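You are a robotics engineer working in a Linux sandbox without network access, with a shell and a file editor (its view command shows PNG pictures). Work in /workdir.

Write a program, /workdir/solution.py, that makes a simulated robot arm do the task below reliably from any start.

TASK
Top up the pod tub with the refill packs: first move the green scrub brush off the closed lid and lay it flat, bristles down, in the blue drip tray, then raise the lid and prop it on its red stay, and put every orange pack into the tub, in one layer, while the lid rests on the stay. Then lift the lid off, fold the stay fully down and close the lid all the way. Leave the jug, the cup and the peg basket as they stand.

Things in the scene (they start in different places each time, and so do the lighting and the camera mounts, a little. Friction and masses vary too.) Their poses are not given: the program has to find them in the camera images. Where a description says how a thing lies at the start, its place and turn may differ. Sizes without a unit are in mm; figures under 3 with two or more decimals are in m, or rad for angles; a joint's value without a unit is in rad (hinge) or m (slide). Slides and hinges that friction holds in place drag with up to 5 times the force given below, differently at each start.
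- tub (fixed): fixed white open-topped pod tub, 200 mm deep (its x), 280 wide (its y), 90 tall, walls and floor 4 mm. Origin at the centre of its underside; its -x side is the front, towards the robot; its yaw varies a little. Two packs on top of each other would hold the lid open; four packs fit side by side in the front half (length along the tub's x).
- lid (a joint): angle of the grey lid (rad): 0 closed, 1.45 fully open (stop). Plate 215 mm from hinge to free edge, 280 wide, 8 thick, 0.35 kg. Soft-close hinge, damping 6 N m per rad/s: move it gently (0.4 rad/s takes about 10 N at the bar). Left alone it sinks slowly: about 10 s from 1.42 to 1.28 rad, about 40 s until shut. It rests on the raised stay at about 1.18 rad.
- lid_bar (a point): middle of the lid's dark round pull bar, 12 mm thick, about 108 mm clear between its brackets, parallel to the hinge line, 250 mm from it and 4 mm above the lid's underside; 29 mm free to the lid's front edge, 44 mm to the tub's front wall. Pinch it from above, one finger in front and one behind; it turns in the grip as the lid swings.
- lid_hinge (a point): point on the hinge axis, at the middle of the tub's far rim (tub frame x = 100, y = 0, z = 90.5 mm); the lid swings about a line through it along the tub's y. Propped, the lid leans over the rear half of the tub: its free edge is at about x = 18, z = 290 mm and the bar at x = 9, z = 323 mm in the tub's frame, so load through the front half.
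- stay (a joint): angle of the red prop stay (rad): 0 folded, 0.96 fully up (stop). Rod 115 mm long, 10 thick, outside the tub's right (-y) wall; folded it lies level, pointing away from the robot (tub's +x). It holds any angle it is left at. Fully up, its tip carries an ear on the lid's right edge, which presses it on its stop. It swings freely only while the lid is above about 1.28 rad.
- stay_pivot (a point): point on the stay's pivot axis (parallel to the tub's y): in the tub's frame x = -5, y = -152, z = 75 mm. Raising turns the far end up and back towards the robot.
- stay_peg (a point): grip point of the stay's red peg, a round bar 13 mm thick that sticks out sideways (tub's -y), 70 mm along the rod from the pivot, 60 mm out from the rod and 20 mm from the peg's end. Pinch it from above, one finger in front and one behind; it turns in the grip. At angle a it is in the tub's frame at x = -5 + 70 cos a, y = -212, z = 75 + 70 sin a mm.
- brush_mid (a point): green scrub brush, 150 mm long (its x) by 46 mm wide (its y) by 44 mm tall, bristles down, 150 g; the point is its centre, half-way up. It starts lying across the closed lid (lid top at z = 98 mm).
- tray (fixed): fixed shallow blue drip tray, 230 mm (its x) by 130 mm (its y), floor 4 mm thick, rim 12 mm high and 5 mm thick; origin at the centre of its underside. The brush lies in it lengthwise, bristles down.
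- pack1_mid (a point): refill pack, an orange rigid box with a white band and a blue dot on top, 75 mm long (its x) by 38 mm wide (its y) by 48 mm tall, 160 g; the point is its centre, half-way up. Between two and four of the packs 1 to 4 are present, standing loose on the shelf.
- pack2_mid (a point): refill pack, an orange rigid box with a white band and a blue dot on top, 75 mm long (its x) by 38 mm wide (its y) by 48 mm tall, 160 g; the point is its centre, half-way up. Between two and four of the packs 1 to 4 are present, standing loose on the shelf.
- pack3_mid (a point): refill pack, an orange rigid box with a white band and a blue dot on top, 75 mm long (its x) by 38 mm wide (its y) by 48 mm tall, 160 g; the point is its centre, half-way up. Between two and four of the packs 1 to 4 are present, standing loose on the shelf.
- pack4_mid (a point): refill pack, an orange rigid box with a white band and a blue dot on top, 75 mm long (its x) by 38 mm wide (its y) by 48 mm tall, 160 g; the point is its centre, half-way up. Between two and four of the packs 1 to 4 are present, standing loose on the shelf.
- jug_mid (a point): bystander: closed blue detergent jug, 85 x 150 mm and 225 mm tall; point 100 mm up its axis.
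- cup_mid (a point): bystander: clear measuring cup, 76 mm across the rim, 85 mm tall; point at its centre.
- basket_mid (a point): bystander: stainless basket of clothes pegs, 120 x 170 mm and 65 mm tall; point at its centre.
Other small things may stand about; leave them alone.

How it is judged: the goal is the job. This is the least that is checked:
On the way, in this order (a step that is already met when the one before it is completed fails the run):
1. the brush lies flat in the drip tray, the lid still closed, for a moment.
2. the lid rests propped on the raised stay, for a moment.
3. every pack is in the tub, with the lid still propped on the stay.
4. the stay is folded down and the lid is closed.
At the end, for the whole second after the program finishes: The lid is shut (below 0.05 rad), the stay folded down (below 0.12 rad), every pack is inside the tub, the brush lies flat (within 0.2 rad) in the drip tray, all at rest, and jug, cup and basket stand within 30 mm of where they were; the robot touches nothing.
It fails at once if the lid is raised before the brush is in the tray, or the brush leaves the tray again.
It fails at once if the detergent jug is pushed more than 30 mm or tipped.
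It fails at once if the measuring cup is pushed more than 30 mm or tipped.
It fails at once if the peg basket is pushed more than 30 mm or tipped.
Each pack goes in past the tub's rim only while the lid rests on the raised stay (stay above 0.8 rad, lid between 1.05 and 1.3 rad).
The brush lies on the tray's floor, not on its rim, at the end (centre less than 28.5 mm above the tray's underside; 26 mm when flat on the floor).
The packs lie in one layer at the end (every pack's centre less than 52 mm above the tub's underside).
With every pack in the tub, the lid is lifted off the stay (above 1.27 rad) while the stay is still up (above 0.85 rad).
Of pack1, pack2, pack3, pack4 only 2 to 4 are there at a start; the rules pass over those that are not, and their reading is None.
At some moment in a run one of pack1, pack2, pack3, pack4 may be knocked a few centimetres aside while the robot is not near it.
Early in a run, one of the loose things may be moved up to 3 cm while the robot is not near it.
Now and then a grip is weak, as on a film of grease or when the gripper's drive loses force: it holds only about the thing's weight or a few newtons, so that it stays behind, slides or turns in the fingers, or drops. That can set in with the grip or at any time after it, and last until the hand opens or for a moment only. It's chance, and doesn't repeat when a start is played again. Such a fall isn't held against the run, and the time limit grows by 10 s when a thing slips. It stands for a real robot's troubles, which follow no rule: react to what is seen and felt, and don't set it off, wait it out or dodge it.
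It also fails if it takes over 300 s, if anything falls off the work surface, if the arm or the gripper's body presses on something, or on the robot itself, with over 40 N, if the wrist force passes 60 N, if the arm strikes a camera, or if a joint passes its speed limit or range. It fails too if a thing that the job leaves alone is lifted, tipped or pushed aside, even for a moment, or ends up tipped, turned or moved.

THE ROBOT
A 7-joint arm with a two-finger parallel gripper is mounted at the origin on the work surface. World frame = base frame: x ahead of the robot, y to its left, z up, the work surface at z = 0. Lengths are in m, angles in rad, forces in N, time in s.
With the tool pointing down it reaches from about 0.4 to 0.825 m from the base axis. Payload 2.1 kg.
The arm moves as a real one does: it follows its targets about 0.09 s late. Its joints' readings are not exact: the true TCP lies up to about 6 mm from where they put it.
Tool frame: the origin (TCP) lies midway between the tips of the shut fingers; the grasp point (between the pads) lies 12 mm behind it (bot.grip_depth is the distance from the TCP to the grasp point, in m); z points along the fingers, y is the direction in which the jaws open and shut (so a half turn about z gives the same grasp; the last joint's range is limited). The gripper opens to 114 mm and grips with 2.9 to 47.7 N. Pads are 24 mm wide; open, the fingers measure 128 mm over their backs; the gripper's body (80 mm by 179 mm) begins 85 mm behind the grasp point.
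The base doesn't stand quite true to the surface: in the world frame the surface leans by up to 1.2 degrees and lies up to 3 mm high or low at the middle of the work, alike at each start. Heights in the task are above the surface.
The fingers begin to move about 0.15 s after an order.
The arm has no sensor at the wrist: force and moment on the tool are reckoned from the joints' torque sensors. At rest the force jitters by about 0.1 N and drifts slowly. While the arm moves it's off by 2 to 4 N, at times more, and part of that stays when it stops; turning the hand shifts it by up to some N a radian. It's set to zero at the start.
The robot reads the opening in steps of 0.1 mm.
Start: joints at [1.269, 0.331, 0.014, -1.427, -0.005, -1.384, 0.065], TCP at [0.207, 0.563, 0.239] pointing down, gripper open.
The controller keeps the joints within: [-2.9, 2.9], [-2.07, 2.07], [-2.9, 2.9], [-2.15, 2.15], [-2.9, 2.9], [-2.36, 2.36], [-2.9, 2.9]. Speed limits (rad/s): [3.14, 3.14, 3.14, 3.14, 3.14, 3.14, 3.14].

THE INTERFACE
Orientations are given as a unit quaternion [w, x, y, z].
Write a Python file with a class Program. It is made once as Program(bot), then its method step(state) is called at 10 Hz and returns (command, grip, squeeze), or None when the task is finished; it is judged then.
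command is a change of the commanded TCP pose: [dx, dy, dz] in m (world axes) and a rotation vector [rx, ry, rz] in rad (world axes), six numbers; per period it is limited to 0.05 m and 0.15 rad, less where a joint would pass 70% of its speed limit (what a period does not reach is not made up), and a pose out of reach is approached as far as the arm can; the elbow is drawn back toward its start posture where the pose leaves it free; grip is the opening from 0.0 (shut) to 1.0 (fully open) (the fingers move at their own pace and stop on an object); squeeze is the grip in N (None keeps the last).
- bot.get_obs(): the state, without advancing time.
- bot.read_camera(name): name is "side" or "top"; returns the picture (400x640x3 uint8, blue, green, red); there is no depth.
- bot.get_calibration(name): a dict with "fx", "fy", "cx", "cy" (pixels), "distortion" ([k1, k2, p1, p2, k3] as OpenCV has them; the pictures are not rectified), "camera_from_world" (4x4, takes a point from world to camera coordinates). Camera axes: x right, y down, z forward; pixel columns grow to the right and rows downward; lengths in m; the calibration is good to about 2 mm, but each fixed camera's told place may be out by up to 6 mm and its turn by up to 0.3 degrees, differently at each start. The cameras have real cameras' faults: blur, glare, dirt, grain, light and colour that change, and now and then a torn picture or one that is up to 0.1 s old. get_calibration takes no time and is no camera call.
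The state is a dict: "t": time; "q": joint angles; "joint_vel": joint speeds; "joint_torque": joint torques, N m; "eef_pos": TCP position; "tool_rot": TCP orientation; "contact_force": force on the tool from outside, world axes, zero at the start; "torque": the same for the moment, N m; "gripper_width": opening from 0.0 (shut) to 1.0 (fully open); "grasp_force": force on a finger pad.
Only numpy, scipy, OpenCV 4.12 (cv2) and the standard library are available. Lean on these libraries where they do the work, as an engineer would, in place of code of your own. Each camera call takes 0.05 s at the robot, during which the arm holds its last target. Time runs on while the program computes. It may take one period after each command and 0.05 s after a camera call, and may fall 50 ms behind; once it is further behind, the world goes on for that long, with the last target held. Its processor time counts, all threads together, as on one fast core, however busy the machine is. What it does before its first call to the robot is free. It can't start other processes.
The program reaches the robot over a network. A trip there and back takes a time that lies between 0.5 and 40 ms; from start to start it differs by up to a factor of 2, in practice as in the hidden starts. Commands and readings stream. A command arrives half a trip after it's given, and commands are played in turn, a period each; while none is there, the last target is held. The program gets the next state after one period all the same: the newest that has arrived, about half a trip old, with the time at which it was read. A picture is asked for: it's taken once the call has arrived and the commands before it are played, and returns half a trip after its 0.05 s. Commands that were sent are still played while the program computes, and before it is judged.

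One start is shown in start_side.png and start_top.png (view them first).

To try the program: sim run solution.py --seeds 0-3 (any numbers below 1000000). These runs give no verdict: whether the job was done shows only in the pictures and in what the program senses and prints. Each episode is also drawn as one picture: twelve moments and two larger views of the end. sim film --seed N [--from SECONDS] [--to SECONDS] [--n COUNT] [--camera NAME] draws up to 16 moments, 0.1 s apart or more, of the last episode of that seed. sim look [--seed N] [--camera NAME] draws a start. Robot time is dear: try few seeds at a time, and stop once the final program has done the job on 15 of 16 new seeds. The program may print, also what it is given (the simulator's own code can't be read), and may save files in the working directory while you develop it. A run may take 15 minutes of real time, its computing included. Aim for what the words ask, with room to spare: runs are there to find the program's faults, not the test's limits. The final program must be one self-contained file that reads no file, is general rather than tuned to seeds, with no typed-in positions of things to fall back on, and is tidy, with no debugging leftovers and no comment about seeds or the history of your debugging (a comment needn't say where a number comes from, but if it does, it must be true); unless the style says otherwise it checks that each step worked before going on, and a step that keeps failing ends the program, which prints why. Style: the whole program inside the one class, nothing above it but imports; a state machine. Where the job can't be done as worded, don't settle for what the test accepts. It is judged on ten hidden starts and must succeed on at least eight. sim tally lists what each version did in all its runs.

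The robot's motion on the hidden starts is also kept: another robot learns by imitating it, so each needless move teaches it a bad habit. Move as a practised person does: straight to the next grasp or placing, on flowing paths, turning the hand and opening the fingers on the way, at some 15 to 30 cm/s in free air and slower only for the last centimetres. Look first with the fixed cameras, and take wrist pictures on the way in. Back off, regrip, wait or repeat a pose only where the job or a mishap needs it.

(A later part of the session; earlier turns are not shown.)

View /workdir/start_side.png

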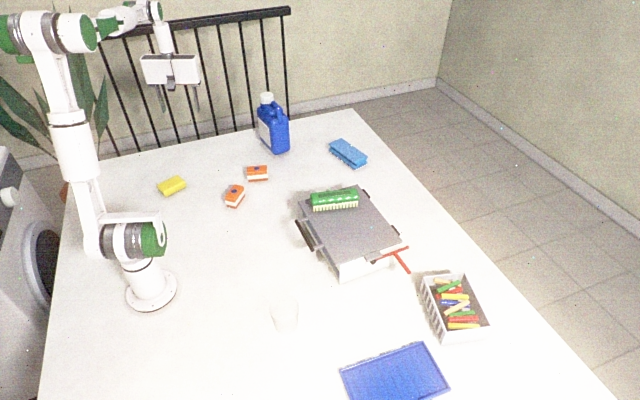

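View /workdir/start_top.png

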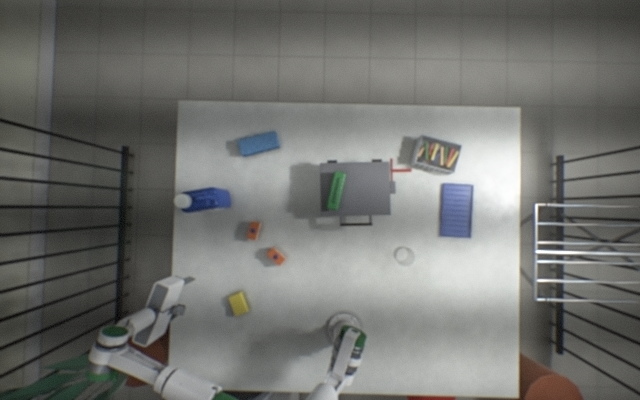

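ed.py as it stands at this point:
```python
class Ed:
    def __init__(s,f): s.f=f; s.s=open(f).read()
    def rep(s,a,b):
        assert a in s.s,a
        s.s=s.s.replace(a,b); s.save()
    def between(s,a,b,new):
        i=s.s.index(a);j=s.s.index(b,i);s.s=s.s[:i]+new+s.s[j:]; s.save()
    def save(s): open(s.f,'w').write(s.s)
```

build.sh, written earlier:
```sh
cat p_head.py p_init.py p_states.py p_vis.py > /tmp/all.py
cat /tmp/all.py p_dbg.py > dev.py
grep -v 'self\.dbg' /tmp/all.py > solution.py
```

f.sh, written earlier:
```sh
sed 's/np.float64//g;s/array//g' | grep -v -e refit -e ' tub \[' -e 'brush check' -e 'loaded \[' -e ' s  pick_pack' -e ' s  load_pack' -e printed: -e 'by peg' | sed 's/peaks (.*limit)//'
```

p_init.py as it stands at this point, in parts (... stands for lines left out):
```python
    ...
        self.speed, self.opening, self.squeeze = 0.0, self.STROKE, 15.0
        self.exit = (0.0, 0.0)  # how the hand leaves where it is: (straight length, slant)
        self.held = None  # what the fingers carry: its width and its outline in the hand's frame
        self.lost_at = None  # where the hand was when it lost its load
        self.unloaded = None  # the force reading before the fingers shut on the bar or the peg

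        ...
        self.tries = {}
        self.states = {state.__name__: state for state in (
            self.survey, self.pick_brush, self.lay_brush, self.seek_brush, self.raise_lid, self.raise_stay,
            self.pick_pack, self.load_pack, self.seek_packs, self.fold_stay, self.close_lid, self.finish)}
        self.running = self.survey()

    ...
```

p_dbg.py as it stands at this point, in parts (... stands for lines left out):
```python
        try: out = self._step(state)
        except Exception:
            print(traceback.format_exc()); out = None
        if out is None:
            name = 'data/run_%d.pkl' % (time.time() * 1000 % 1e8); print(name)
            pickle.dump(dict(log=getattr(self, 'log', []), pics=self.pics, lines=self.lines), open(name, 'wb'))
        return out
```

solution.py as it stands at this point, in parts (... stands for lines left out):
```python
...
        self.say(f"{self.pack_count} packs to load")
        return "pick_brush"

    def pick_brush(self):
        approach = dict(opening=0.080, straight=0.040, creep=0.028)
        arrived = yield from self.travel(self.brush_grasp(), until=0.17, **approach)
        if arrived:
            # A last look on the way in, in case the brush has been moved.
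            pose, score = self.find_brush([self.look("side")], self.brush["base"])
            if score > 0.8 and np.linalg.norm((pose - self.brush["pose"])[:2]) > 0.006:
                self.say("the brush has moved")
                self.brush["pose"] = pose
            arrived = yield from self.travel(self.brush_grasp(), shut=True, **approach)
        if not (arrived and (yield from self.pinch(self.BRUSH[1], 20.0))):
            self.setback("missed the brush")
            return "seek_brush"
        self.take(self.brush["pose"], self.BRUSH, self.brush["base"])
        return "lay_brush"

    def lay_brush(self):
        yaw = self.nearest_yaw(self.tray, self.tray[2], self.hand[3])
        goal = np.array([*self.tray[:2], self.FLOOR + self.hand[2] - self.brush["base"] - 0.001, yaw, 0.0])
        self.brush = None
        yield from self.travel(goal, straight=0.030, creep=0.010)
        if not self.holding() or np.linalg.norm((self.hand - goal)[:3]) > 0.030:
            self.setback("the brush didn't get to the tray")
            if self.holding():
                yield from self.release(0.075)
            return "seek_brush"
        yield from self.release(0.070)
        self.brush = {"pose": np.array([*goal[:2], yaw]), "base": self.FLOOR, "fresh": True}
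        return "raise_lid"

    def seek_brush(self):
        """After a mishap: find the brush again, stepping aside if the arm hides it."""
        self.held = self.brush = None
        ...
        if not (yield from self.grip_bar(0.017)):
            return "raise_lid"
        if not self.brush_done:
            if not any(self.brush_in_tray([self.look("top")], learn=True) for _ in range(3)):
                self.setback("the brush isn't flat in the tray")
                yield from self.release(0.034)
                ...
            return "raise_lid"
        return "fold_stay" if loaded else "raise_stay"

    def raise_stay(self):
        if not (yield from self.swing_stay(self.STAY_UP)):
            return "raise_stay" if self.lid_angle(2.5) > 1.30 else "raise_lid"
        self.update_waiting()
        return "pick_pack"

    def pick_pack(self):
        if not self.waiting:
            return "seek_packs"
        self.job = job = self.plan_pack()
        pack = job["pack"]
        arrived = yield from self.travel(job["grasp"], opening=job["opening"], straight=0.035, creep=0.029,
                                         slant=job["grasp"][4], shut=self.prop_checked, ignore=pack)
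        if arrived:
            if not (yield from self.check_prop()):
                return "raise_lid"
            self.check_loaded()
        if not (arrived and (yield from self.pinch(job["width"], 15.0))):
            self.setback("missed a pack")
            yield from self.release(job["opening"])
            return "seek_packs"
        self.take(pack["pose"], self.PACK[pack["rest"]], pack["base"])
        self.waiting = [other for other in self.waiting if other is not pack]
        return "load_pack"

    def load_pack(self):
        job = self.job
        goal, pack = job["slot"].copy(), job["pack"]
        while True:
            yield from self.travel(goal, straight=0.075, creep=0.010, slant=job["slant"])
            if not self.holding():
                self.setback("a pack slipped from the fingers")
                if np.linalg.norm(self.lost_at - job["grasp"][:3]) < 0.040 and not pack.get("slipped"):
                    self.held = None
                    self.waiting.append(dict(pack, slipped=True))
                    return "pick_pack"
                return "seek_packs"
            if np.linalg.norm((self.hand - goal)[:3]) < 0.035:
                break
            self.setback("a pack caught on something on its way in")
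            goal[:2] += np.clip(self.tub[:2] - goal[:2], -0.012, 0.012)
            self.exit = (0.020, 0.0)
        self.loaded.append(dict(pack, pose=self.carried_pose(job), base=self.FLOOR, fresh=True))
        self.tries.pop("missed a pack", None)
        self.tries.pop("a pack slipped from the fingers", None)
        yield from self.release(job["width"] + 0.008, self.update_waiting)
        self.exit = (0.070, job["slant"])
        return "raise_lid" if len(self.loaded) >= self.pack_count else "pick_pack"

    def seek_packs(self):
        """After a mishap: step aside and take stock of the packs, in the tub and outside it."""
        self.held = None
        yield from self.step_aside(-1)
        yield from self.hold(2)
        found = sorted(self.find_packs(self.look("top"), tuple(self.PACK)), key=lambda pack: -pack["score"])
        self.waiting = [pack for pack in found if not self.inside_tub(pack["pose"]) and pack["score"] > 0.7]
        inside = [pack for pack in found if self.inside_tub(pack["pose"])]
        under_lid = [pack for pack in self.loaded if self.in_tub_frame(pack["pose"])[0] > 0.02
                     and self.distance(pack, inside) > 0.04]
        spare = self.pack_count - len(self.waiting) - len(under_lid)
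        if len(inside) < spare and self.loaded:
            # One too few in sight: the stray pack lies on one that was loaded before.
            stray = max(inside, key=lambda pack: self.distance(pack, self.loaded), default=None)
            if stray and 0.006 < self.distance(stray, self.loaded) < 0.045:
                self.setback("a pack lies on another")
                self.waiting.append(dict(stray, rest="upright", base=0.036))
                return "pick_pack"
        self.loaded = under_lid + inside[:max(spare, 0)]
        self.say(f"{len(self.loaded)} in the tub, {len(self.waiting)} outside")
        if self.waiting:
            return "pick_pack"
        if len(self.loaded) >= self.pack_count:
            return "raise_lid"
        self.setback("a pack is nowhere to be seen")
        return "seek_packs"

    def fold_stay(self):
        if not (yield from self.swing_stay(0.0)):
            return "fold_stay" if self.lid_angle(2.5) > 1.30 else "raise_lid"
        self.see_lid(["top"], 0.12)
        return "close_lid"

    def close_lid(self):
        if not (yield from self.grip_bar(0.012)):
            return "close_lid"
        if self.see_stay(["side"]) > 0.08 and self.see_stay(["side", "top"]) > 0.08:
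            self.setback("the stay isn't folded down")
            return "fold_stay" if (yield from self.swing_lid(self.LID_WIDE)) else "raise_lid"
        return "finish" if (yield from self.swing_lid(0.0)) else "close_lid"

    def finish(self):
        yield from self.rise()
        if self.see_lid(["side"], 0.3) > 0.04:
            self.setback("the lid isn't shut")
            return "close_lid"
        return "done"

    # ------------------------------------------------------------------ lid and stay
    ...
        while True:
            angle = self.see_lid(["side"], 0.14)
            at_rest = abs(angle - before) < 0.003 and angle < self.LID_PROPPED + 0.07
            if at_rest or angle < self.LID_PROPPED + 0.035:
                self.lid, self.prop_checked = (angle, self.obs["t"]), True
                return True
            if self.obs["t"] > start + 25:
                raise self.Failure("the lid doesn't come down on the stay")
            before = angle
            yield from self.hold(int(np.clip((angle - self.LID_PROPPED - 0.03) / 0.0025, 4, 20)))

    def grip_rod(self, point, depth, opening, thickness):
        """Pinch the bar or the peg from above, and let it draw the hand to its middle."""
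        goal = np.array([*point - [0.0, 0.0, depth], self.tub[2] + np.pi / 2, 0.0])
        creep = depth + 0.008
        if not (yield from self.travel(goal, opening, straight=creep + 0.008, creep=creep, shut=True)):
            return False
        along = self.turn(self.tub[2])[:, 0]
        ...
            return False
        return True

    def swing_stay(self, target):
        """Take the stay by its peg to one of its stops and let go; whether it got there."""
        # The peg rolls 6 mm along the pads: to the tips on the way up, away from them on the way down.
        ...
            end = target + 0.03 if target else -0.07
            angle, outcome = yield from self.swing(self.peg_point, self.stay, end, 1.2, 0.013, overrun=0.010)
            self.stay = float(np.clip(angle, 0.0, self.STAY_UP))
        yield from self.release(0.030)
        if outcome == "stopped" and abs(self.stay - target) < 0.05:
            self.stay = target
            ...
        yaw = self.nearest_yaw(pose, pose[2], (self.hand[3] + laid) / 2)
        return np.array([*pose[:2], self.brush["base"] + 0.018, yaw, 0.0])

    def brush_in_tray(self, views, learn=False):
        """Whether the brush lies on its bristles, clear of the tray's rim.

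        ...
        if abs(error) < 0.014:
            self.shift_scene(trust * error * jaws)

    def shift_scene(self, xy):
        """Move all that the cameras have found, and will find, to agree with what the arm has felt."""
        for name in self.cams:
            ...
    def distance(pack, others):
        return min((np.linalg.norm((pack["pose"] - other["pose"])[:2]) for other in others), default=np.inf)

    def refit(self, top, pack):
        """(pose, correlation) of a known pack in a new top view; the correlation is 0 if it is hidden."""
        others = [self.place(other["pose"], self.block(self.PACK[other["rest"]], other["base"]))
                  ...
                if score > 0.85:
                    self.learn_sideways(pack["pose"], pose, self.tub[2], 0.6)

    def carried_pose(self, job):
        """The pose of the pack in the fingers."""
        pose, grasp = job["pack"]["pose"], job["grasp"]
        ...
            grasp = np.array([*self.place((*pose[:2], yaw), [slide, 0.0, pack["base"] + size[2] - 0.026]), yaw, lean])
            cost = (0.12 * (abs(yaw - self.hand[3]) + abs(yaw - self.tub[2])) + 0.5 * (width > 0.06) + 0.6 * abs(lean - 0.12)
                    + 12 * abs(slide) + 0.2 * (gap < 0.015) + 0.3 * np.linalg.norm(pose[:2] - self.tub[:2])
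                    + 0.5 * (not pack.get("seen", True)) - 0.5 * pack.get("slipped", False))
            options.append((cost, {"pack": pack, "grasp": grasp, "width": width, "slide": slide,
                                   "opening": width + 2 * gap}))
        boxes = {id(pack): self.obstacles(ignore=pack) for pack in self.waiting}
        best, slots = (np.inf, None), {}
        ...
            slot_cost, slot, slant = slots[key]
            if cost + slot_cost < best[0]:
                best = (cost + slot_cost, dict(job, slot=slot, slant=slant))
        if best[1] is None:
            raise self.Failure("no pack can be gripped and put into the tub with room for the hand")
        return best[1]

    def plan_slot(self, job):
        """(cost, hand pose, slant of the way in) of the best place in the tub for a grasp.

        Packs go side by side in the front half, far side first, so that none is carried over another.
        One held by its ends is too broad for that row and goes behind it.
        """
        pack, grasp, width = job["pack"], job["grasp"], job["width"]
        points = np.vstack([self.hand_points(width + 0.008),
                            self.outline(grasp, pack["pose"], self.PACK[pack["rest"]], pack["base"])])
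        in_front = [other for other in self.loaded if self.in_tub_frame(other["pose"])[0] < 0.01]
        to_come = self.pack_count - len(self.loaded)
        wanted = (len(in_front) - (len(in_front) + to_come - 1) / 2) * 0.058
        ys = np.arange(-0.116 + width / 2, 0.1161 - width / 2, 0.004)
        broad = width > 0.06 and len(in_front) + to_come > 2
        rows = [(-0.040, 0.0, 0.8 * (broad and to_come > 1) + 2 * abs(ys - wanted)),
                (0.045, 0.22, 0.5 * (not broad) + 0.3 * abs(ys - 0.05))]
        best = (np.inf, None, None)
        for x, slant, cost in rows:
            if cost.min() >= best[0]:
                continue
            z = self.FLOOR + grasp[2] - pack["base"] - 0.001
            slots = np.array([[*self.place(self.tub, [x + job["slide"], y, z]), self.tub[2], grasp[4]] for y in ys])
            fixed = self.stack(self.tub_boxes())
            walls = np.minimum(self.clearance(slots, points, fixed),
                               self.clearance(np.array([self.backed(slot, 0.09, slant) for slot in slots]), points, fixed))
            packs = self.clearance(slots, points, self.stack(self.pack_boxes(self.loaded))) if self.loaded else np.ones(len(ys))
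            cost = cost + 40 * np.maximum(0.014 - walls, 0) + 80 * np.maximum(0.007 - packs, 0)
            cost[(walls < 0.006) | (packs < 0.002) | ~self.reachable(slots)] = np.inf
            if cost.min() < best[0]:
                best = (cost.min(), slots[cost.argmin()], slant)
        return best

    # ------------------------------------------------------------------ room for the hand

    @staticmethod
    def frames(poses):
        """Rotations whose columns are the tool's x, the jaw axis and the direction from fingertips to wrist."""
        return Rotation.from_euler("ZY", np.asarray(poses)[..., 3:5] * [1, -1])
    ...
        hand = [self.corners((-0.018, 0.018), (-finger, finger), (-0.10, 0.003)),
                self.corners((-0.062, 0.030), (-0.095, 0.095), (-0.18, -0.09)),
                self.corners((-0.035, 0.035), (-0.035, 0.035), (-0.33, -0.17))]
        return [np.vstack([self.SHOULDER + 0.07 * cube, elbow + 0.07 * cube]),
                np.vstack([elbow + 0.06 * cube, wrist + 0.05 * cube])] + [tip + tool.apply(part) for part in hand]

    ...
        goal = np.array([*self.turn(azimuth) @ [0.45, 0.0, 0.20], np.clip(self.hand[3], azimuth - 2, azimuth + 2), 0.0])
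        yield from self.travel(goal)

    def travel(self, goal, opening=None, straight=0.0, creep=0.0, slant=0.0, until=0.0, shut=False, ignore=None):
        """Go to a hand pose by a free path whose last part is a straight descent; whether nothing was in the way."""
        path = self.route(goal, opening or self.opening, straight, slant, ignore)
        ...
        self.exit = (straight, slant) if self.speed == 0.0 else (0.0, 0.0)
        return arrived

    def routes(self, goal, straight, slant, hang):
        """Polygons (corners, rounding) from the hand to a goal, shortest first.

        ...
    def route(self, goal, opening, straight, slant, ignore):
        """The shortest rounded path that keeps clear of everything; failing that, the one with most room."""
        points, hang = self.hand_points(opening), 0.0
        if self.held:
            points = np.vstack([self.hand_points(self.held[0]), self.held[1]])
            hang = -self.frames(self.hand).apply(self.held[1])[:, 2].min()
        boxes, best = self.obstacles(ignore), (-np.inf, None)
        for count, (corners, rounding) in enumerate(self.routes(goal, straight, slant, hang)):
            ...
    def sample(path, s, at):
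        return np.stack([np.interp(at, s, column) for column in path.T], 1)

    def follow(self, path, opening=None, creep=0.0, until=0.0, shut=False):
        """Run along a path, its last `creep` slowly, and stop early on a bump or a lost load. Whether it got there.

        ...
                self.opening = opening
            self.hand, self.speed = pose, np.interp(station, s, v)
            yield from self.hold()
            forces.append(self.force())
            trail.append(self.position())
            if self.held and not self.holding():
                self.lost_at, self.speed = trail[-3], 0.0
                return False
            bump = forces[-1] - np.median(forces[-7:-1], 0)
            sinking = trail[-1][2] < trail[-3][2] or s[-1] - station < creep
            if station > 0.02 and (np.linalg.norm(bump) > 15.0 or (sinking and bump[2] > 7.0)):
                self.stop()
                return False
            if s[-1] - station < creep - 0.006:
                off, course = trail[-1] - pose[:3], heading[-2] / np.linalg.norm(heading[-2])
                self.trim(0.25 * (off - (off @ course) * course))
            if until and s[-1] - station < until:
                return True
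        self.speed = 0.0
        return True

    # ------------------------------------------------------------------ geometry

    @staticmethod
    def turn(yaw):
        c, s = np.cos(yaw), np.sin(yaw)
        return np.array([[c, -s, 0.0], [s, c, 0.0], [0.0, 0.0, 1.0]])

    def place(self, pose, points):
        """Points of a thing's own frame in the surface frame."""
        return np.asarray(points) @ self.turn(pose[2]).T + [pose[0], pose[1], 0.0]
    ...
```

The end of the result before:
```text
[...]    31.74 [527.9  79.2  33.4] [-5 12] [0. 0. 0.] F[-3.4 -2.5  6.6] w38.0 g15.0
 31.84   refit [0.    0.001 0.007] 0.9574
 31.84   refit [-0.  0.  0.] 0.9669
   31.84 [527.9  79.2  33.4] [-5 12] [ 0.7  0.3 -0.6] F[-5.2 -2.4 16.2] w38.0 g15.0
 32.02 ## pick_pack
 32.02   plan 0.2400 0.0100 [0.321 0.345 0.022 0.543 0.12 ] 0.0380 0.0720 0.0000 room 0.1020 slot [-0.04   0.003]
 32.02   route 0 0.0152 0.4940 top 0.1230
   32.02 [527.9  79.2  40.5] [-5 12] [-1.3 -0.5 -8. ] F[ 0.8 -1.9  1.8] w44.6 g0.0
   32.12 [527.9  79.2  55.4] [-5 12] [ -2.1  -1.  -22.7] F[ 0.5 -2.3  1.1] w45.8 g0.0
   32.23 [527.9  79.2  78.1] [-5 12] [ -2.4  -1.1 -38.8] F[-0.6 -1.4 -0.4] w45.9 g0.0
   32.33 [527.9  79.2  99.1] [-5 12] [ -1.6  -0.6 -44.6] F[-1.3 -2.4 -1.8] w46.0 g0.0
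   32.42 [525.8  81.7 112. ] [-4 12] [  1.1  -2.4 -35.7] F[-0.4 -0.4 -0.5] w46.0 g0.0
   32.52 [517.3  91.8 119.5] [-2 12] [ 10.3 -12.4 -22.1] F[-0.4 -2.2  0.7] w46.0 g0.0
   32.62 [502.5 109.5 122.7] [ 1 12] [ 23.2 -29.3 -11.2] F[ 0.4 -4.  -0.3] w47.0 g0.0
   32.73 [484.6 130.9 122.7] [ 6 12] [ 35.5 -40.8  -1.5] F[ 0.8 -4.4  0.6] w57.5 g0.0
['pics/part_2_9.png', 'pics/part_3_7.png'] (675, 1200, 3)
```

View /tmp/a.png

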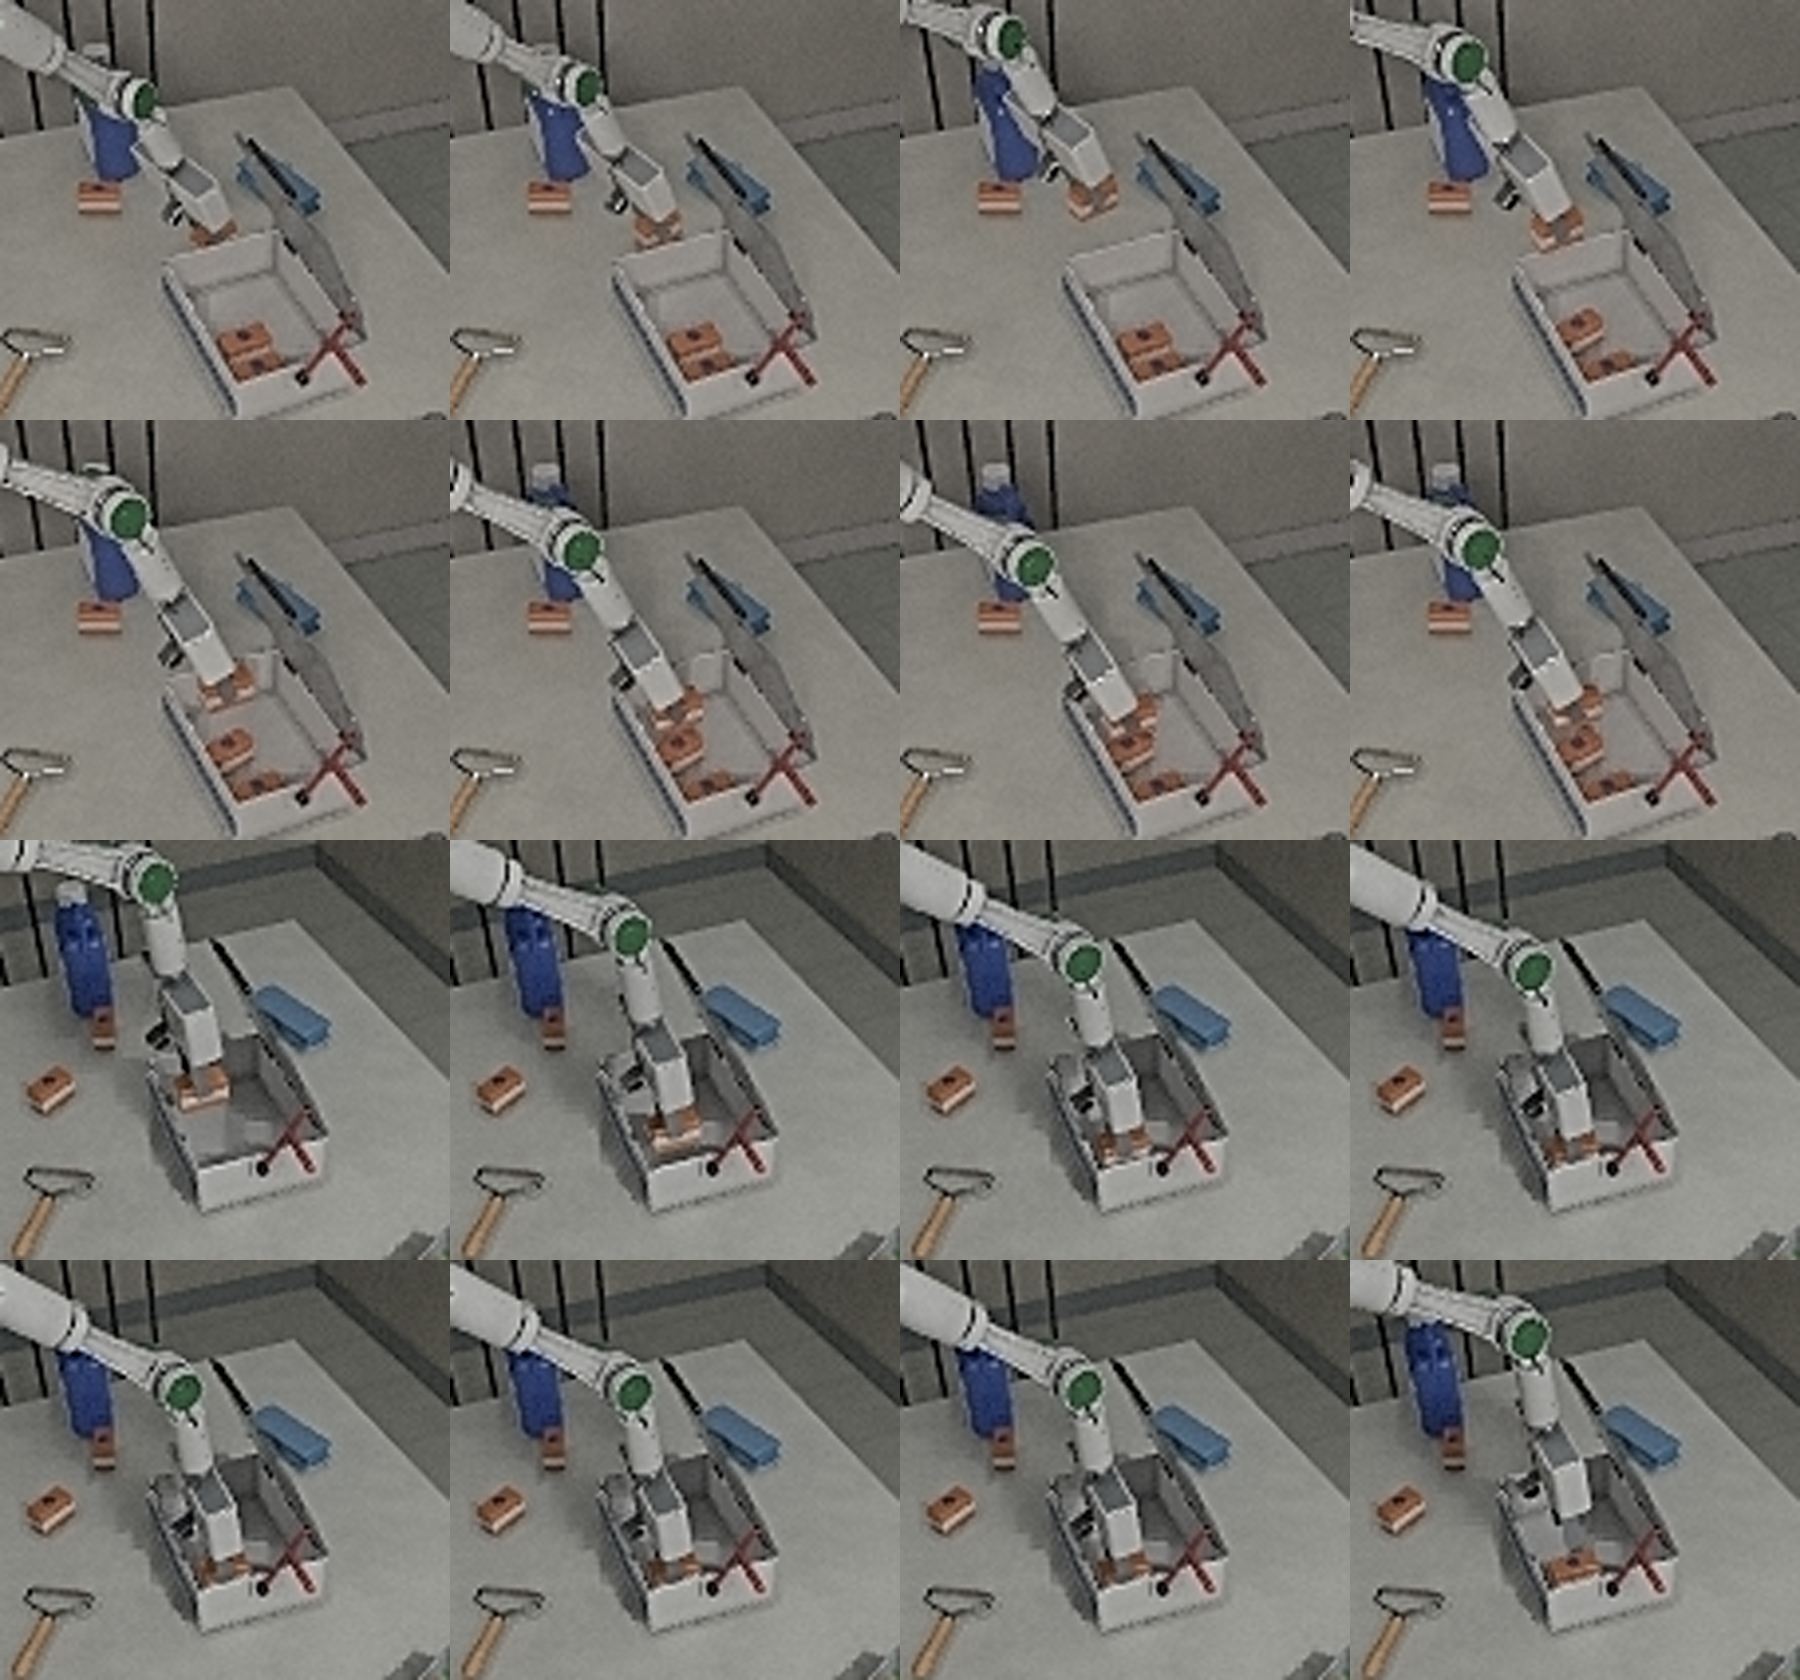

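```bash
cd /workdir; python3 - <<'E'
from ed import Ed
e=Ed('p_states.py')
e.between("    def pick_brush(","    def seek_brush(",'''    def pick_brush(self):
        end = yield from self.travel(self.brush_grasp(), 0.080, straight=0.040, creep=0.028, shut=True,
                                     watch=(0.17, self.brush_moved))
        if end == "warned":
            self.say("the brush has moved")
            end = yield from self.travel(self.brush_grasp(), 0.080, straight=0.040, creep=0.028, shut=True)
        if end != "arrived" or not (yield from self.pinch(self.BRUSH[1], 20.0)):
            self.setback("missed the brush")
            yield from self.release(0.080)
            return "seek_brush"
        self.take(self.brush["pose"], self.BRUSH, self.brush["base"])
        return "lay_brush"

    def lay_brush(self):
        yaw = self.nearest_yaw(self.tray, self.tray[2], self.hand[3])
        goal = np.array([*self.tray[:2], self.FLOOR + self.hand[2] - self.brush["base"] - 0.001, yaw, 0.0])
        self.brush = None
        while (yield from self.travel(goal, straight=0.030, creep=0.010)) != "dropped":
            if np.linalg.norm((self.hand - goal)[:2]) < 0.010:  # down, or the brush hangs low and has touched down
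                yield from self.release(0.070)
                self.brush = {"pose": np.array([*goal[:2], yaw]), "base": self.FLOOR, "fresh": True}
                return "raise_lid"
            self.setback("the brush caught on something")
        self.setback("the brush slipped from the fingers")
        return "seek_brush"

''')
e.between("    def raise_stay(","    def fold_stay(",'''    def raise_stay(self):
        if not (yield from self.swing_stay(self.STAY_UP, self.update_waiting)):
            return "raise_stay" if self.lid_angle(2.5) > 1.30 else "raise_lid"
        return "pick_pack"

    def pick_pack(self):
        self.job = job = self.plan_pack()
        if job is None:
            if self.waiting:
                self.setback("no pack can be gripped and loaded with room for the hand")
            return "seek_packs"
        pack = job["pack"]
        end = yield from self.travel(job["grasp"], job["opening"], straight=0.035, creep=0.029,
                                     slant=job["grasp"][4], shut=self.prop_checked, ignore=pack)
        if end == "arrived" and not (yield from self.check_prop()):
            return "raise_lid"
        if end != "arrived" or not (yield from self.pinch(job["width"], 15.0)):
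            self.setback("missed a pack")
            yield from self.release(job["opening"])
            return "seek_packs"
        self.take(pack["pose"], self.PACK[pack["rest"]], pack["base"])
        self.waiting = [other for other in self.waiting if other is not pack]
        return "load_pack"

    def load_pack(self):
        job, pack = self.job, self.job["pack"]
        end = yield from self.travel(job["slot"], straight=0.075, creep=0.010, slant=job["slant"],
                                     watch=(0.18, lambda: self.moved(self.loaded)))
        if end == "dropped":
            self.setback("a pack slipped from the fingers")
            if np.linalg.norm(self.lost_at - job["grasp"][:3]) < 0.040 and not pack.get("stayed"):
                self.waiting.append(dict(pack, stayed=True))
                return "pick_pack"
            return "seek_packs"
        short = np.linalg.norm((self.hand - job["slot"])[:3])
        if end == "warned":
            self.say("a pack has moved in the tub")
            return "rethink_slot"
        if short > 0.023:
            self.setback("a pack caught on something on its way in")
            job["caution"] += 0.006
            yield from self.step_aside(+1)
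            return "rethink_slot"
        self.loaded.append(dict(pack, pose=self.carried_pose(job), base=self.FLOOR))
        self.lost_at = self.hand[:3].copy()
        for what in ("missed a pack", "a pack slipped from the fingers", "a pack caught on something on its way in"):
            self.tries.pop(what, None)
        yield from self.release(job["width"] + 0.008, self.update_waiting)
        if short > 0.012 and len(self.loaded) > 1:
            self.say("the pack touched down early")
            return "seek_packs"
        return "raise_lid" if len(self.loaded) >= self.pack_count else "pick_pack"

    def rethink_slot(self):
        """With a pack in the fingers: see how the others lie in the tub now, and find it a new place."""
        self.speed = 0.0
        yield from self.hold(2)
        inside = self.packs_in_tub(self.find_packs(self.look("top"), tuple(self.PACK)))
        if not self.holding():
            return "seek_packs"
        if len(inside) < len(self.loaded) and abs(self.in_tub_frame(self.hand)[1]) < 0.2:
            yield from self.step_aside(+1)
            return "rethink_slot"
        self.loaded = inside[:len(self.loaded)] + self.loaded[len(inside):]
        _, self.job["slot"], self.job["slant"] = self.plan_slot(self.job)
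        if self.job["slot"] is None:
            self.setback("no room in the tub for the pack")
            return "rethink_slot"
        return "load_pack"

    def seek_packs(self):
        """After a mishap: step aside and take stock of the packs, in the tub and outside it."""
        self.held = None
        yield from self.step_aside(-1)
        yield from self.hold(2)
        found = self.find_packs(self.look("top"), tuple(self.PACK))
        self.waiting = [pack for pack in found if not self.inside_tub(pack["pose"]) and pack["score"] > 0.75]
        inside, due = self.packs_in_tub(found), max(self.pack_count - len(self.waiting), 0)
        clear = [pack for pack in inside if pack["score"] > 0.85]
        if len(clear) < due and due > 1 and inside and self.tries.get("a pack may lie on another", 0) < 2:
            self.setback("a pack may lie on another")
            strays = [pack for pack in inside if self.distance(pack, self.loaded) > 0.006] or inside
            stray = max(strays, key=lambda pack: pack["score"] - np.linalg.norm(pack["pose"][:2] - self.lost_at[:2]))
            self.waiting.append(dict(stray, rest="upright", base=0.036, stayed=True))
            self.loaded = self.loaded[:due - 1]
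            return "pick_pack"
        self.loaded = inside[:due]
        self.say(f"{len(self.loaded)} in the tub, {len(self.waiting)} outside")
        if self.waiting:
            return "pick_pack"
        if len(self.loaded) >= self.pack_count:
            return "raise_lid"
        self.setback("a pack is nowhere to be seen")
        return "seek_packs"

''')
e.rep('''self.swing_stay(0.0)):
            return "fold_stay" if self.lid_angle(2.5) > 1.30 else "raise_lid"
        self.see_lid(["top"], 0.12)
''','''self.swing_stay(0.0, lambda: self.see_lid(["top"], 0.12))):
            return "fold_stay" if self.lid_angle(2.5) > 1.30 else "raise_lid"
''')
e.rep("def swing_stay(self, target):","def swing_stay(self, target, meanwhile):")
e.rep("self.release(0.030)","self.release(0.030, meanwhile)")
e.rep("self.LID_PROPPED + 0.035:","self.LID_PROPPED + 0.04:");e.rep("(angle - self.LID_PROPPED - 0.03) / 0.0025","(angle - self.LID_PROPPED - 0.035) / 0.002")
e.rep("if not (yield from self.travel(goal, opening, straight=creep + 0.008, creep=creep, shut=True)):",'if (yield from self.travel(goal, opening, straight=creep + 0.008, creep=creep, shut=True)) != "arrived":')
e.between("    def brush_in_tray(","    def shift_scene(",'''    def brush_moved(self):
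        pose, score = self.find_brush([self.look("side")], self.brush["base"])
        moved = score > 0.8 and np.linalg.norm((pose - self.brush["pose"])[:2]) > 0.008
        if moved:
            self.brush["pose"] = pose
        return moved

    def brush_in_tray(self, views):
        """Whether the brush lies on its bristles, clear of the tray's rim.

        Just laid, it is where the jaws left it, which tells how far the cameras are out sideways.
        """
        pose, score = self.find_brush(views, self.FLOOR)
        self.dbg('brush check', pose, score, self.brush)
        if score < 0.88:
            return False
        outline = (self.place(pose, self.block(self.BRUSH)) - [*self.tray[:2], 0.0]) @ self.turn(self.tray[2])
        if np.any(abs(outline[:, :2]) > [0.106, 0.056]):
            return False
        jaws = self.turn(self.brush["pose"][2])[:2, 1]
        error = (self.brush["pose"] - pose)[:2] @ jaws
        self.dbg('sideways', error)
        if self.brush.pop("fresh", False) and abs(error) < 0.014:
            self.shift_scene(0.85 * error * jaws)
        return True

''')
e.rep(', learn=True)',')')
e.between("    def refit(","    def carried_pose(",'''    def moved(self, packs):
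        """Those of some packs that a new top picture shows not to be where they were."""
        top, moved = self.look("top") if packs else None, []
        for pack in packs:
            others = [self.place(other["pose"], self.block(self.PACK[other["rest"]], other["base"]))
                      for other in self.waiting + self.loaded if other is not pack]
            shapes = self.pack_shapes(top["cam"], pack["pose"], pack["rest"], pack["base"])
            pose, score = self.fit([(self.without(top, others), "red", shapes)], pack["pose"])
            shift = (pose - pack["pose"]) @ self.turn(pose[2])
            self.dbg('  refit', shift, score, pack["score"], v=1)
            pack["hidden"] = score == 0.0
            if not pack["hidden"] and (score < min(pack["score"] - 0.1, 0.85) or np.any(abs(shift) > [0.011, 0.0055, 0.15])):
                moved.append(pack)
        return moved

    def update_waiting(self):
        """See whether the packs outside the tub are still where they were, and find those that aren't."""
        moved = self.moved(self.waiting)
        if moved:
            self.say("a pack has moved")
            found = [pack for pack in self.find_packs(self.look("top"), tuple(self.PACK))
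                     if pack["score"] > 0.8 and not self.inside_tub(pack["pose"])]
            self.waiting = [pack for pack in self.waiting if all(pack is not other for other in moved)]
            self.waiting += [pack for pack in found if self.distance(pack, self.waiting) > 0.03]

    def packs_in_tub(self, found):
        """Those put under the lid, where the top camera can't make them out, then those found, best first."""
        covered = [pack for pack in self.loaded if self.in_tub_frame(pack["pose"])[0] > 0.02]
        inside = [pack for pack in found if self.inside_tub(pack["pose"]) and self.distance(pack, covered) > 0.035]
        return covered + sorted(inside, key=lambda pack: -pack["score"])

''')
e.rep('''0.5 * (not pack.get("seen", True)) - 0.5 * pack.get("slipped", False))''','''0.5 * pack.get("hidden", False) - 0.5 * pack.get("stayed", False))''')
e.rep('''"opening": width + 2 * gap}''','''"opening": width + 2 * gap, "caution": 0.0}''')
e.rep('''        if best[1] is None:
            raise self.Failure("no pack can be gripped and put into the tub with room for the hand")
''','')
e.between("    def plan_slot(","    # ------------------------------------------------------------------ room",'''    def plan_slot(self, job):
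        """(cost, hand pose, slant of the way in) of the best place in the tub for a grasp.

        Packs go side by side in the front half, far side first, so that none is carried over another.
        One that doesn't fit in that row goes behind it, with the hand leaning as far as the lid does.
        """
        pack, grasp, width, caution = job["pack"], job["grasp"], job["width"], job["caution"]
        outline = self.outline(grasp, pack["pose"], self.PACK[pack["rest"]], pack["base"])
        points = np.vstack([self.hand_points(width + 0.008), outline])
        in_front = sum(self.in_tub_frame(other["pose"])[0] < 0.01 for other in self.loaded)
        to_come = self.pack_count - len(self.loaded)
        ys = np.arange(-0.116 + width / 2, 0.1161 - width / 2, 0.004)
        in_line = 2 * abs(ys - (in_front - (in_front + to_come - 1) / 2) * 0.058)
        crowds = width > 0.06 and to_come > 1 and in_front + to_come > 2
        rows = [(-0.040 + 2 * caution, grasp[4], 0.0, 0.8 * crowds + in_line),
                (0.045, 0.38, 0.22, 0.5 * (width < 0.06) + 2 * (0.38 - grasp[4]) + 0.3 * abs(ys - 0.05)),
                (0.005, 0.38, 0.10, 1.0 + 2 * (0.38 - grasp[4]) + in_line)]
        fixed, best = self.stack(self.tub_boxes()), (np.inf, None, None)
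        for x, lean, slant, cost in rows:
            if cost.min() >= best[0]:
                continue
            z = self.FLOOR - 0.001 - self.frames([0, 0, 0, 0, lean]).apply(outline)[:, 2].min()
            z = z if pack["base"] < 0.02 else 0.012  # how low one taken off another hangs is only felt
            slots = np.array([[*self.place(self.tub, [x + job["slide"], y, z]), self.tub[2], lean] for y in ys])
            above = np.array([self.backed(slot, 0.09, slant) for slot in slots])
            walls = np.minimum(self.clearance(slots, points, fixed), self.clearance(above, points, fixed))
            packs = np.ones(len(ys))
            if self.loaded:
                packs = self.clearance(slots, points, self.stack(self.pack_boxes(self.loaded)))
            cost = cost + 40 * np.maximum(0.014 + caution - walls, 0) + 80 * np.maximum(0.007 + caution - packs, 0)
            cost[(walls < 0.006) | (packs < 0.003) | ~self.reachable(slots)] = np.inf
            if cost.min() < best[0]:
                best = (cost.min(), slots[cost.argmin()], slant)
        return best

''')
e.rep('''        return [np.vstack([self.SHOULDER''','''        if self.held:
            hand.append(1.3 * self.held[1] * [1, -1, -1])
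        return [np.vstack([self.SHOULDER''')
e.between("    def travel(","    def routes(",'''    def travel(self, goal, opening=None, straight=0.0, creep=0.0, slant=0.0, shut=False, watch=None, ignore=None):
        """Go to a hand pose by a free path that ends in a straight descent. Returns as `follow` does."""
        path = self.route(goal, opening or self.opening, straight, slant, ignore)
        end = yield from self.follow(path, opening, creep, shut, watch)
        self.exit = (straight, slant) if end in ("arrived", "bumped") else (0.0, 0.0)
        return end

''')
e.between("    def follow(","        heading =",'''    def follow(self, path, opening=None, creep=0.0, shut=False, watch=None):
        """Run along a path, its last `creep` slowly. Returns "arrived", "bumped", "dropped" or "warned".

        `shut` starts the fingers on arriving. `watch` is (distance from the end, check): the check
        is made there in passing, and warns by returning something true.
        """
        s = self.lengths(path)
        if s[-1] < 1e-4:
            return "arrived"
''')
i=e.s.index("            forces.append(self.force())")
e.s=e.s[:i]+'''            trail.append(self.position())
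            left = s[-1] - station
            if self.held and not self.holding():
                self.held, self.lost_at, self.speed = None, trail[-3], 0.0
                return "dropped"
            if np.linalg.norm(trail[-1] - trail[0]) < 0.012:  # still getting free of what it last touched
                forces = [self.force()]
            bump = self.force() - np.median(forces[-6:], 0)
            forces.append(self.force())
            sinking = trail[-1][2] < trail[-3][2] or left < creep
            if np.linalg.norm(bump) > 15.0 or (sinking and bump[2] > 7.0):
                self.dbg('bump', bump, self.position(), left)
                self.stop()
                return "bumped"
            if left < creep - 0.006:
                off, course = trail[-1] - pose[:3], heading[-2] / np.linalg.norm(heading[-2])
                self.trim(0.25 * (off - (off @ course) * course))
            if watch and left < watch[0]:
                if watch[1]():
                    return "warned"
                watch = None
        self.speed = 0.0
        return "arrived"

'''
e.save()
e.rep('''        if "shut" ''','') if 0 else 0
e=Ed('p_init.py')
e.rep("self.load_pack, self.seek_packs, self.fold_stay, self.close_lid, self.finish)}","self.load_pack, self.rethink_slot, self.seek_packs, self.fold_stay, self.close_lid,\n            self.finish)}")
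e.rep("self.lost_at = None  # where the hand was when it lost its load","self.lost_at = np.zeros(3)  # where the hand last parted with its load")
e=Ed('p_dbg.py')
e.rep("        if out is None:\n",'''        F = self.__dict__.setdefault('faults', list(self.FAULTS))
        name = self.running.__name__
        if name != self.__dict__.get('_n'): self._n, self._k = name, 0
        self._k += 1
        if out is not None and F and F[0][0] == name and eval(F[0][1], dict(p=self.position(), s=self, k=self._k, g=state['grasp_force'], r=self.in_tub_frame(self.position()) if self.tub is not None else 0)):
            self._open = (F[0][2], state['gripper_width'] + .05); print('INJECT', state['t'], F.pop(0))
        if self.__dict__.get('_open', (0,))[0] > 0 and out is not None:
            out = (out[0], self._open[1], out[2]); self._open = (self._open[0] - 1, self._open[1])
        if out is None:
''')
e.s+="\n    FAULTS = []\n";e.save()
E
sh build.sh; cat > mk.sh <<'E'
sed "s/^    FAULTS = .*/    FAULTS = $2/" dev.py > $1.py
E
sh mk.sh fa "[('lay_brush','k==1',3),('raise_lid','g>30 and p[2]>.17',4),('raise_stay','g>30 and p[2]>.07',4),('load_pack','k==1',3),('load_pack','k==11',3),('fold_stay','g>30',5),('close_lid','g>30 and p[2]<.28',5)]"
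sh mk.sh fb "[('lay_brush','p[1]<s.tub[1]-.16',3),('load_pack','r[1]<.19',3),('load_pack','len(s.loaded)>0 and r[1]<.07',3),('raise_lid','len(s.loaded)>1 and g>30',4)]"
(sim run fa.py --seeds 0 ; sim run fb.py --seeds 2) | sed 's/np.float64//g;s/array//g' | grep -v -e 'see lid .*side.\] 1.2'
```

```text
seed 0: ran (84.43 s, 0.69 s of it while the program computed)
  peaks (forces smoothed over 0.04 s; joint_speed as a share of its limit): {'wrist_N': 27.4, 'joint_speed': 0.65}
  printed:
           tub [ 0.594  0.048 -0.104] 0.7434 [-8.263 -1.74   8.866] 0.7532 0.5883
           by peg 0.0207
      0.8 s  3 packs to load
      0.8 s  pick_brush
      5.0 s  lay_brush
    INJECT 4.9667 ('lay_brush', 'k==1', 3)
      5.7 s  the brush slipped from the fingers
      5.7 s  seek_brush
           seek brush [(([0.549, 0.016, 1.09 ]), 0.9676895391392398, 0.098), (([0.577, 0.09 , 1.147]), 0.5205617037753121, 0.002), (None, 0.0, 0.098), (None, 0.0, 0.002)]
           brush check [0.577 0.09  1.144] 0.5284 {'pose': ([0.549, 0.016, 1.09 ]), 'base': 0.098}
      6.2 s  pick_brush
      8.6 s  lay_brush
     11.8 s  raise_lid
           bar felt 0.0000 -0.0020
           brush check [ 0.458 -0.434  2.891] 0.9628 {'pose': ([ 0.461, -0.44 , -0.246]), 'base': 0.004, 'fresh': True}
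           sideways -0.0054
    INJECT 16.725 ('raise_lid', 'g>30 and p[2]>.17', 4)
     19.4 s  raise_stay
           peg felt [-0.  0.] lid 1.3320
    INJECT 23.425 ('raise_stay', 'g>30 and p[2]>.07', 4)
           stay stopped 0.9705
     25.2 s  pick_pack
           see stay ['side'] 0.9337 expected 0.9600
     31.5 s  load_pack
    INJECT 31.5083 ('load_pack', 'k==1', 3)
     32.2 s  a pack slipped from the fingers
     32.2 s  seek_packs
     34.7 s  0 in the tub, 3 outside
     34.7 s  pick_pack
     38.9 s  load_pack
    INJECT 39.8833 ('load_pack', 'k==11', 3)
     40.6 s  a pack slipped from the fingers
     40.6 s  seek_packs
     42.3 s  1 in the tub, 2 outside
     42.3 s  pick_pack
     46.4 s  load_pack
     49.6 s  pick_pack
     53.5 s  load_pack
     57.2 s  raise_lid
           bar felt 1.1800 0.0001
     61.7 s  fold_stay
           peg felt [-0.002  0.   ] lid 1.3873
    INJECT 64.8917 ('fold_stay', 'g>30', 5)
           stay arrived -0.0700
           see lid ['top'] 1.3696 expected 1.3672
           see stay ['side', 'top'] 0.0135 expected 0.0000
     67.2 s  close_lid
           bar felt 1.3218 0.0024
           see stay ['side'] 0.1006 expected 0.0135
           see stay ['side', 'top'] 0.0915 expected 0.1006
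     70.4 s  the stay isn't folded down
     71.4 s  fold_stay
           peg felt [-0. -0.] lid 1.3852
           stay stopped -0.0154
           see lid ['top'] 1.3785 expected 1.3775
     75.6 s  close_lid
           bar felt 1.3369 0.0031
           see stay ['side'] 0.0092 expected 0.0000
    INJECT 80.15 ('close_lid', 'g>30 and p[2]<.28', 5)
     82.7 s  finish
           see lid ['side'] 0.0127 expected 0.0000
     83.0 s  done
    data/run_20184896.pkl
seed 0 drawn, picture: /workdir/pics/film_22_0.png
1 run
seed 2: ran (75.19 s, 0.61 s of it while the program computed)
  peaks (forces smoothed over 0.04 s; joint_speed as a share of its limit): {'wrist_N': 25.68, 'joint_speed': 0.58}
  printed:
           tub [ 0.61   0.052 -0.082] 0.8341 [-0.907  6.847  7.163] 0.8080 0.6854
           by peg 0.0268
      0.8 s  3 packs to load
      0.8 s  pick_brush
      4.8 s  lay_brush
    INJECT 6.0917 ('lay_brush', 'p[1]<s.tub[1]-.16', 3)
      6.8 s  the brush slipped from the fingers
      6.8 s  seek_brush
           seek brush [(None, 0.0, 0.098), (([0.799, 0.328, 1.725]), 0.317921047118103, 0.002), (([ 0.486, -0.191,  2.871]), 0.9395230743926855, 0.098), (([ 0.485, -0.215,  2.87 ]), 0.9786885450362635, 0.002)]
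           brush check [0.801 0.327 1.753] 0.3044 {'pose': ([ 0.485, -0.215,  2.87 ]), 'base': 0.002}
      7.3 s  pick_brush
     10.1 s  lay_brush
           bump [ 0.412 -0.495  7.62 ] [ 0.382 -0.462  0.025] 0.0000
     12.9 s  raise_lid
           bar felt 0.0000 -0.0065
           brush check [ 0.378 -0.455  2.974] 0.9659 {'pose': ([ 0.381, -0.462, -0.177]), 'base': 0.004, 'fresh': True}
           sideways -0.0064
     20.4 s  raise_stay
           peg felt [-0.001  0.   ] lid 1.3320
           stay stopped 0.9619
     25.8 s  pick_pack
           see stay ['side'] 0.9433 expected 0.9600
     33.2 s  load_pack
    INJECT 34.05 ('load_pack', 'r[1]<.19', 3)
     34.8 s  a pack slipped from the fingers
     34.8 s  seek_packs
     36.5 s  0 in the tub, 3 outside
     36.5 s  pick_pack
     40.7 s  load_pack
    INJECT 43.7833 ('load_pack', 'len(s.loaded)>0 and r[1]<.07', 3)
     44.1 s  pick_pack
     48.0 s  load_pack
     51.2 s  pick_pack
     54.3 s  load_pack
     57.1 s  raise_lid
           bar felt 1.1800 0.0000
    INJECT 60.4 ('raise_lid', 'len(s.loaded)>1 and g>30', 4)
     61.4 s  fold_stay
           peg felt [-0.002 -0.   ] lid 1.3873
           stay stopped -0.1063
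           see lid ['top'] 1.3698 expected 1.3684
     66.4 s  close_lid
           bar felt 1.3258 0.0032
           see stay ['side'] 0.0030 expected 0.0000
     73.4 s  finish
           see lid ['side'] 0.0025 expected 0.0000
     73.8 s  done
    data/run_20367365.pkl
seed 2 drawn, picture: /workdir/pics/film_23_2.png
1 run
```

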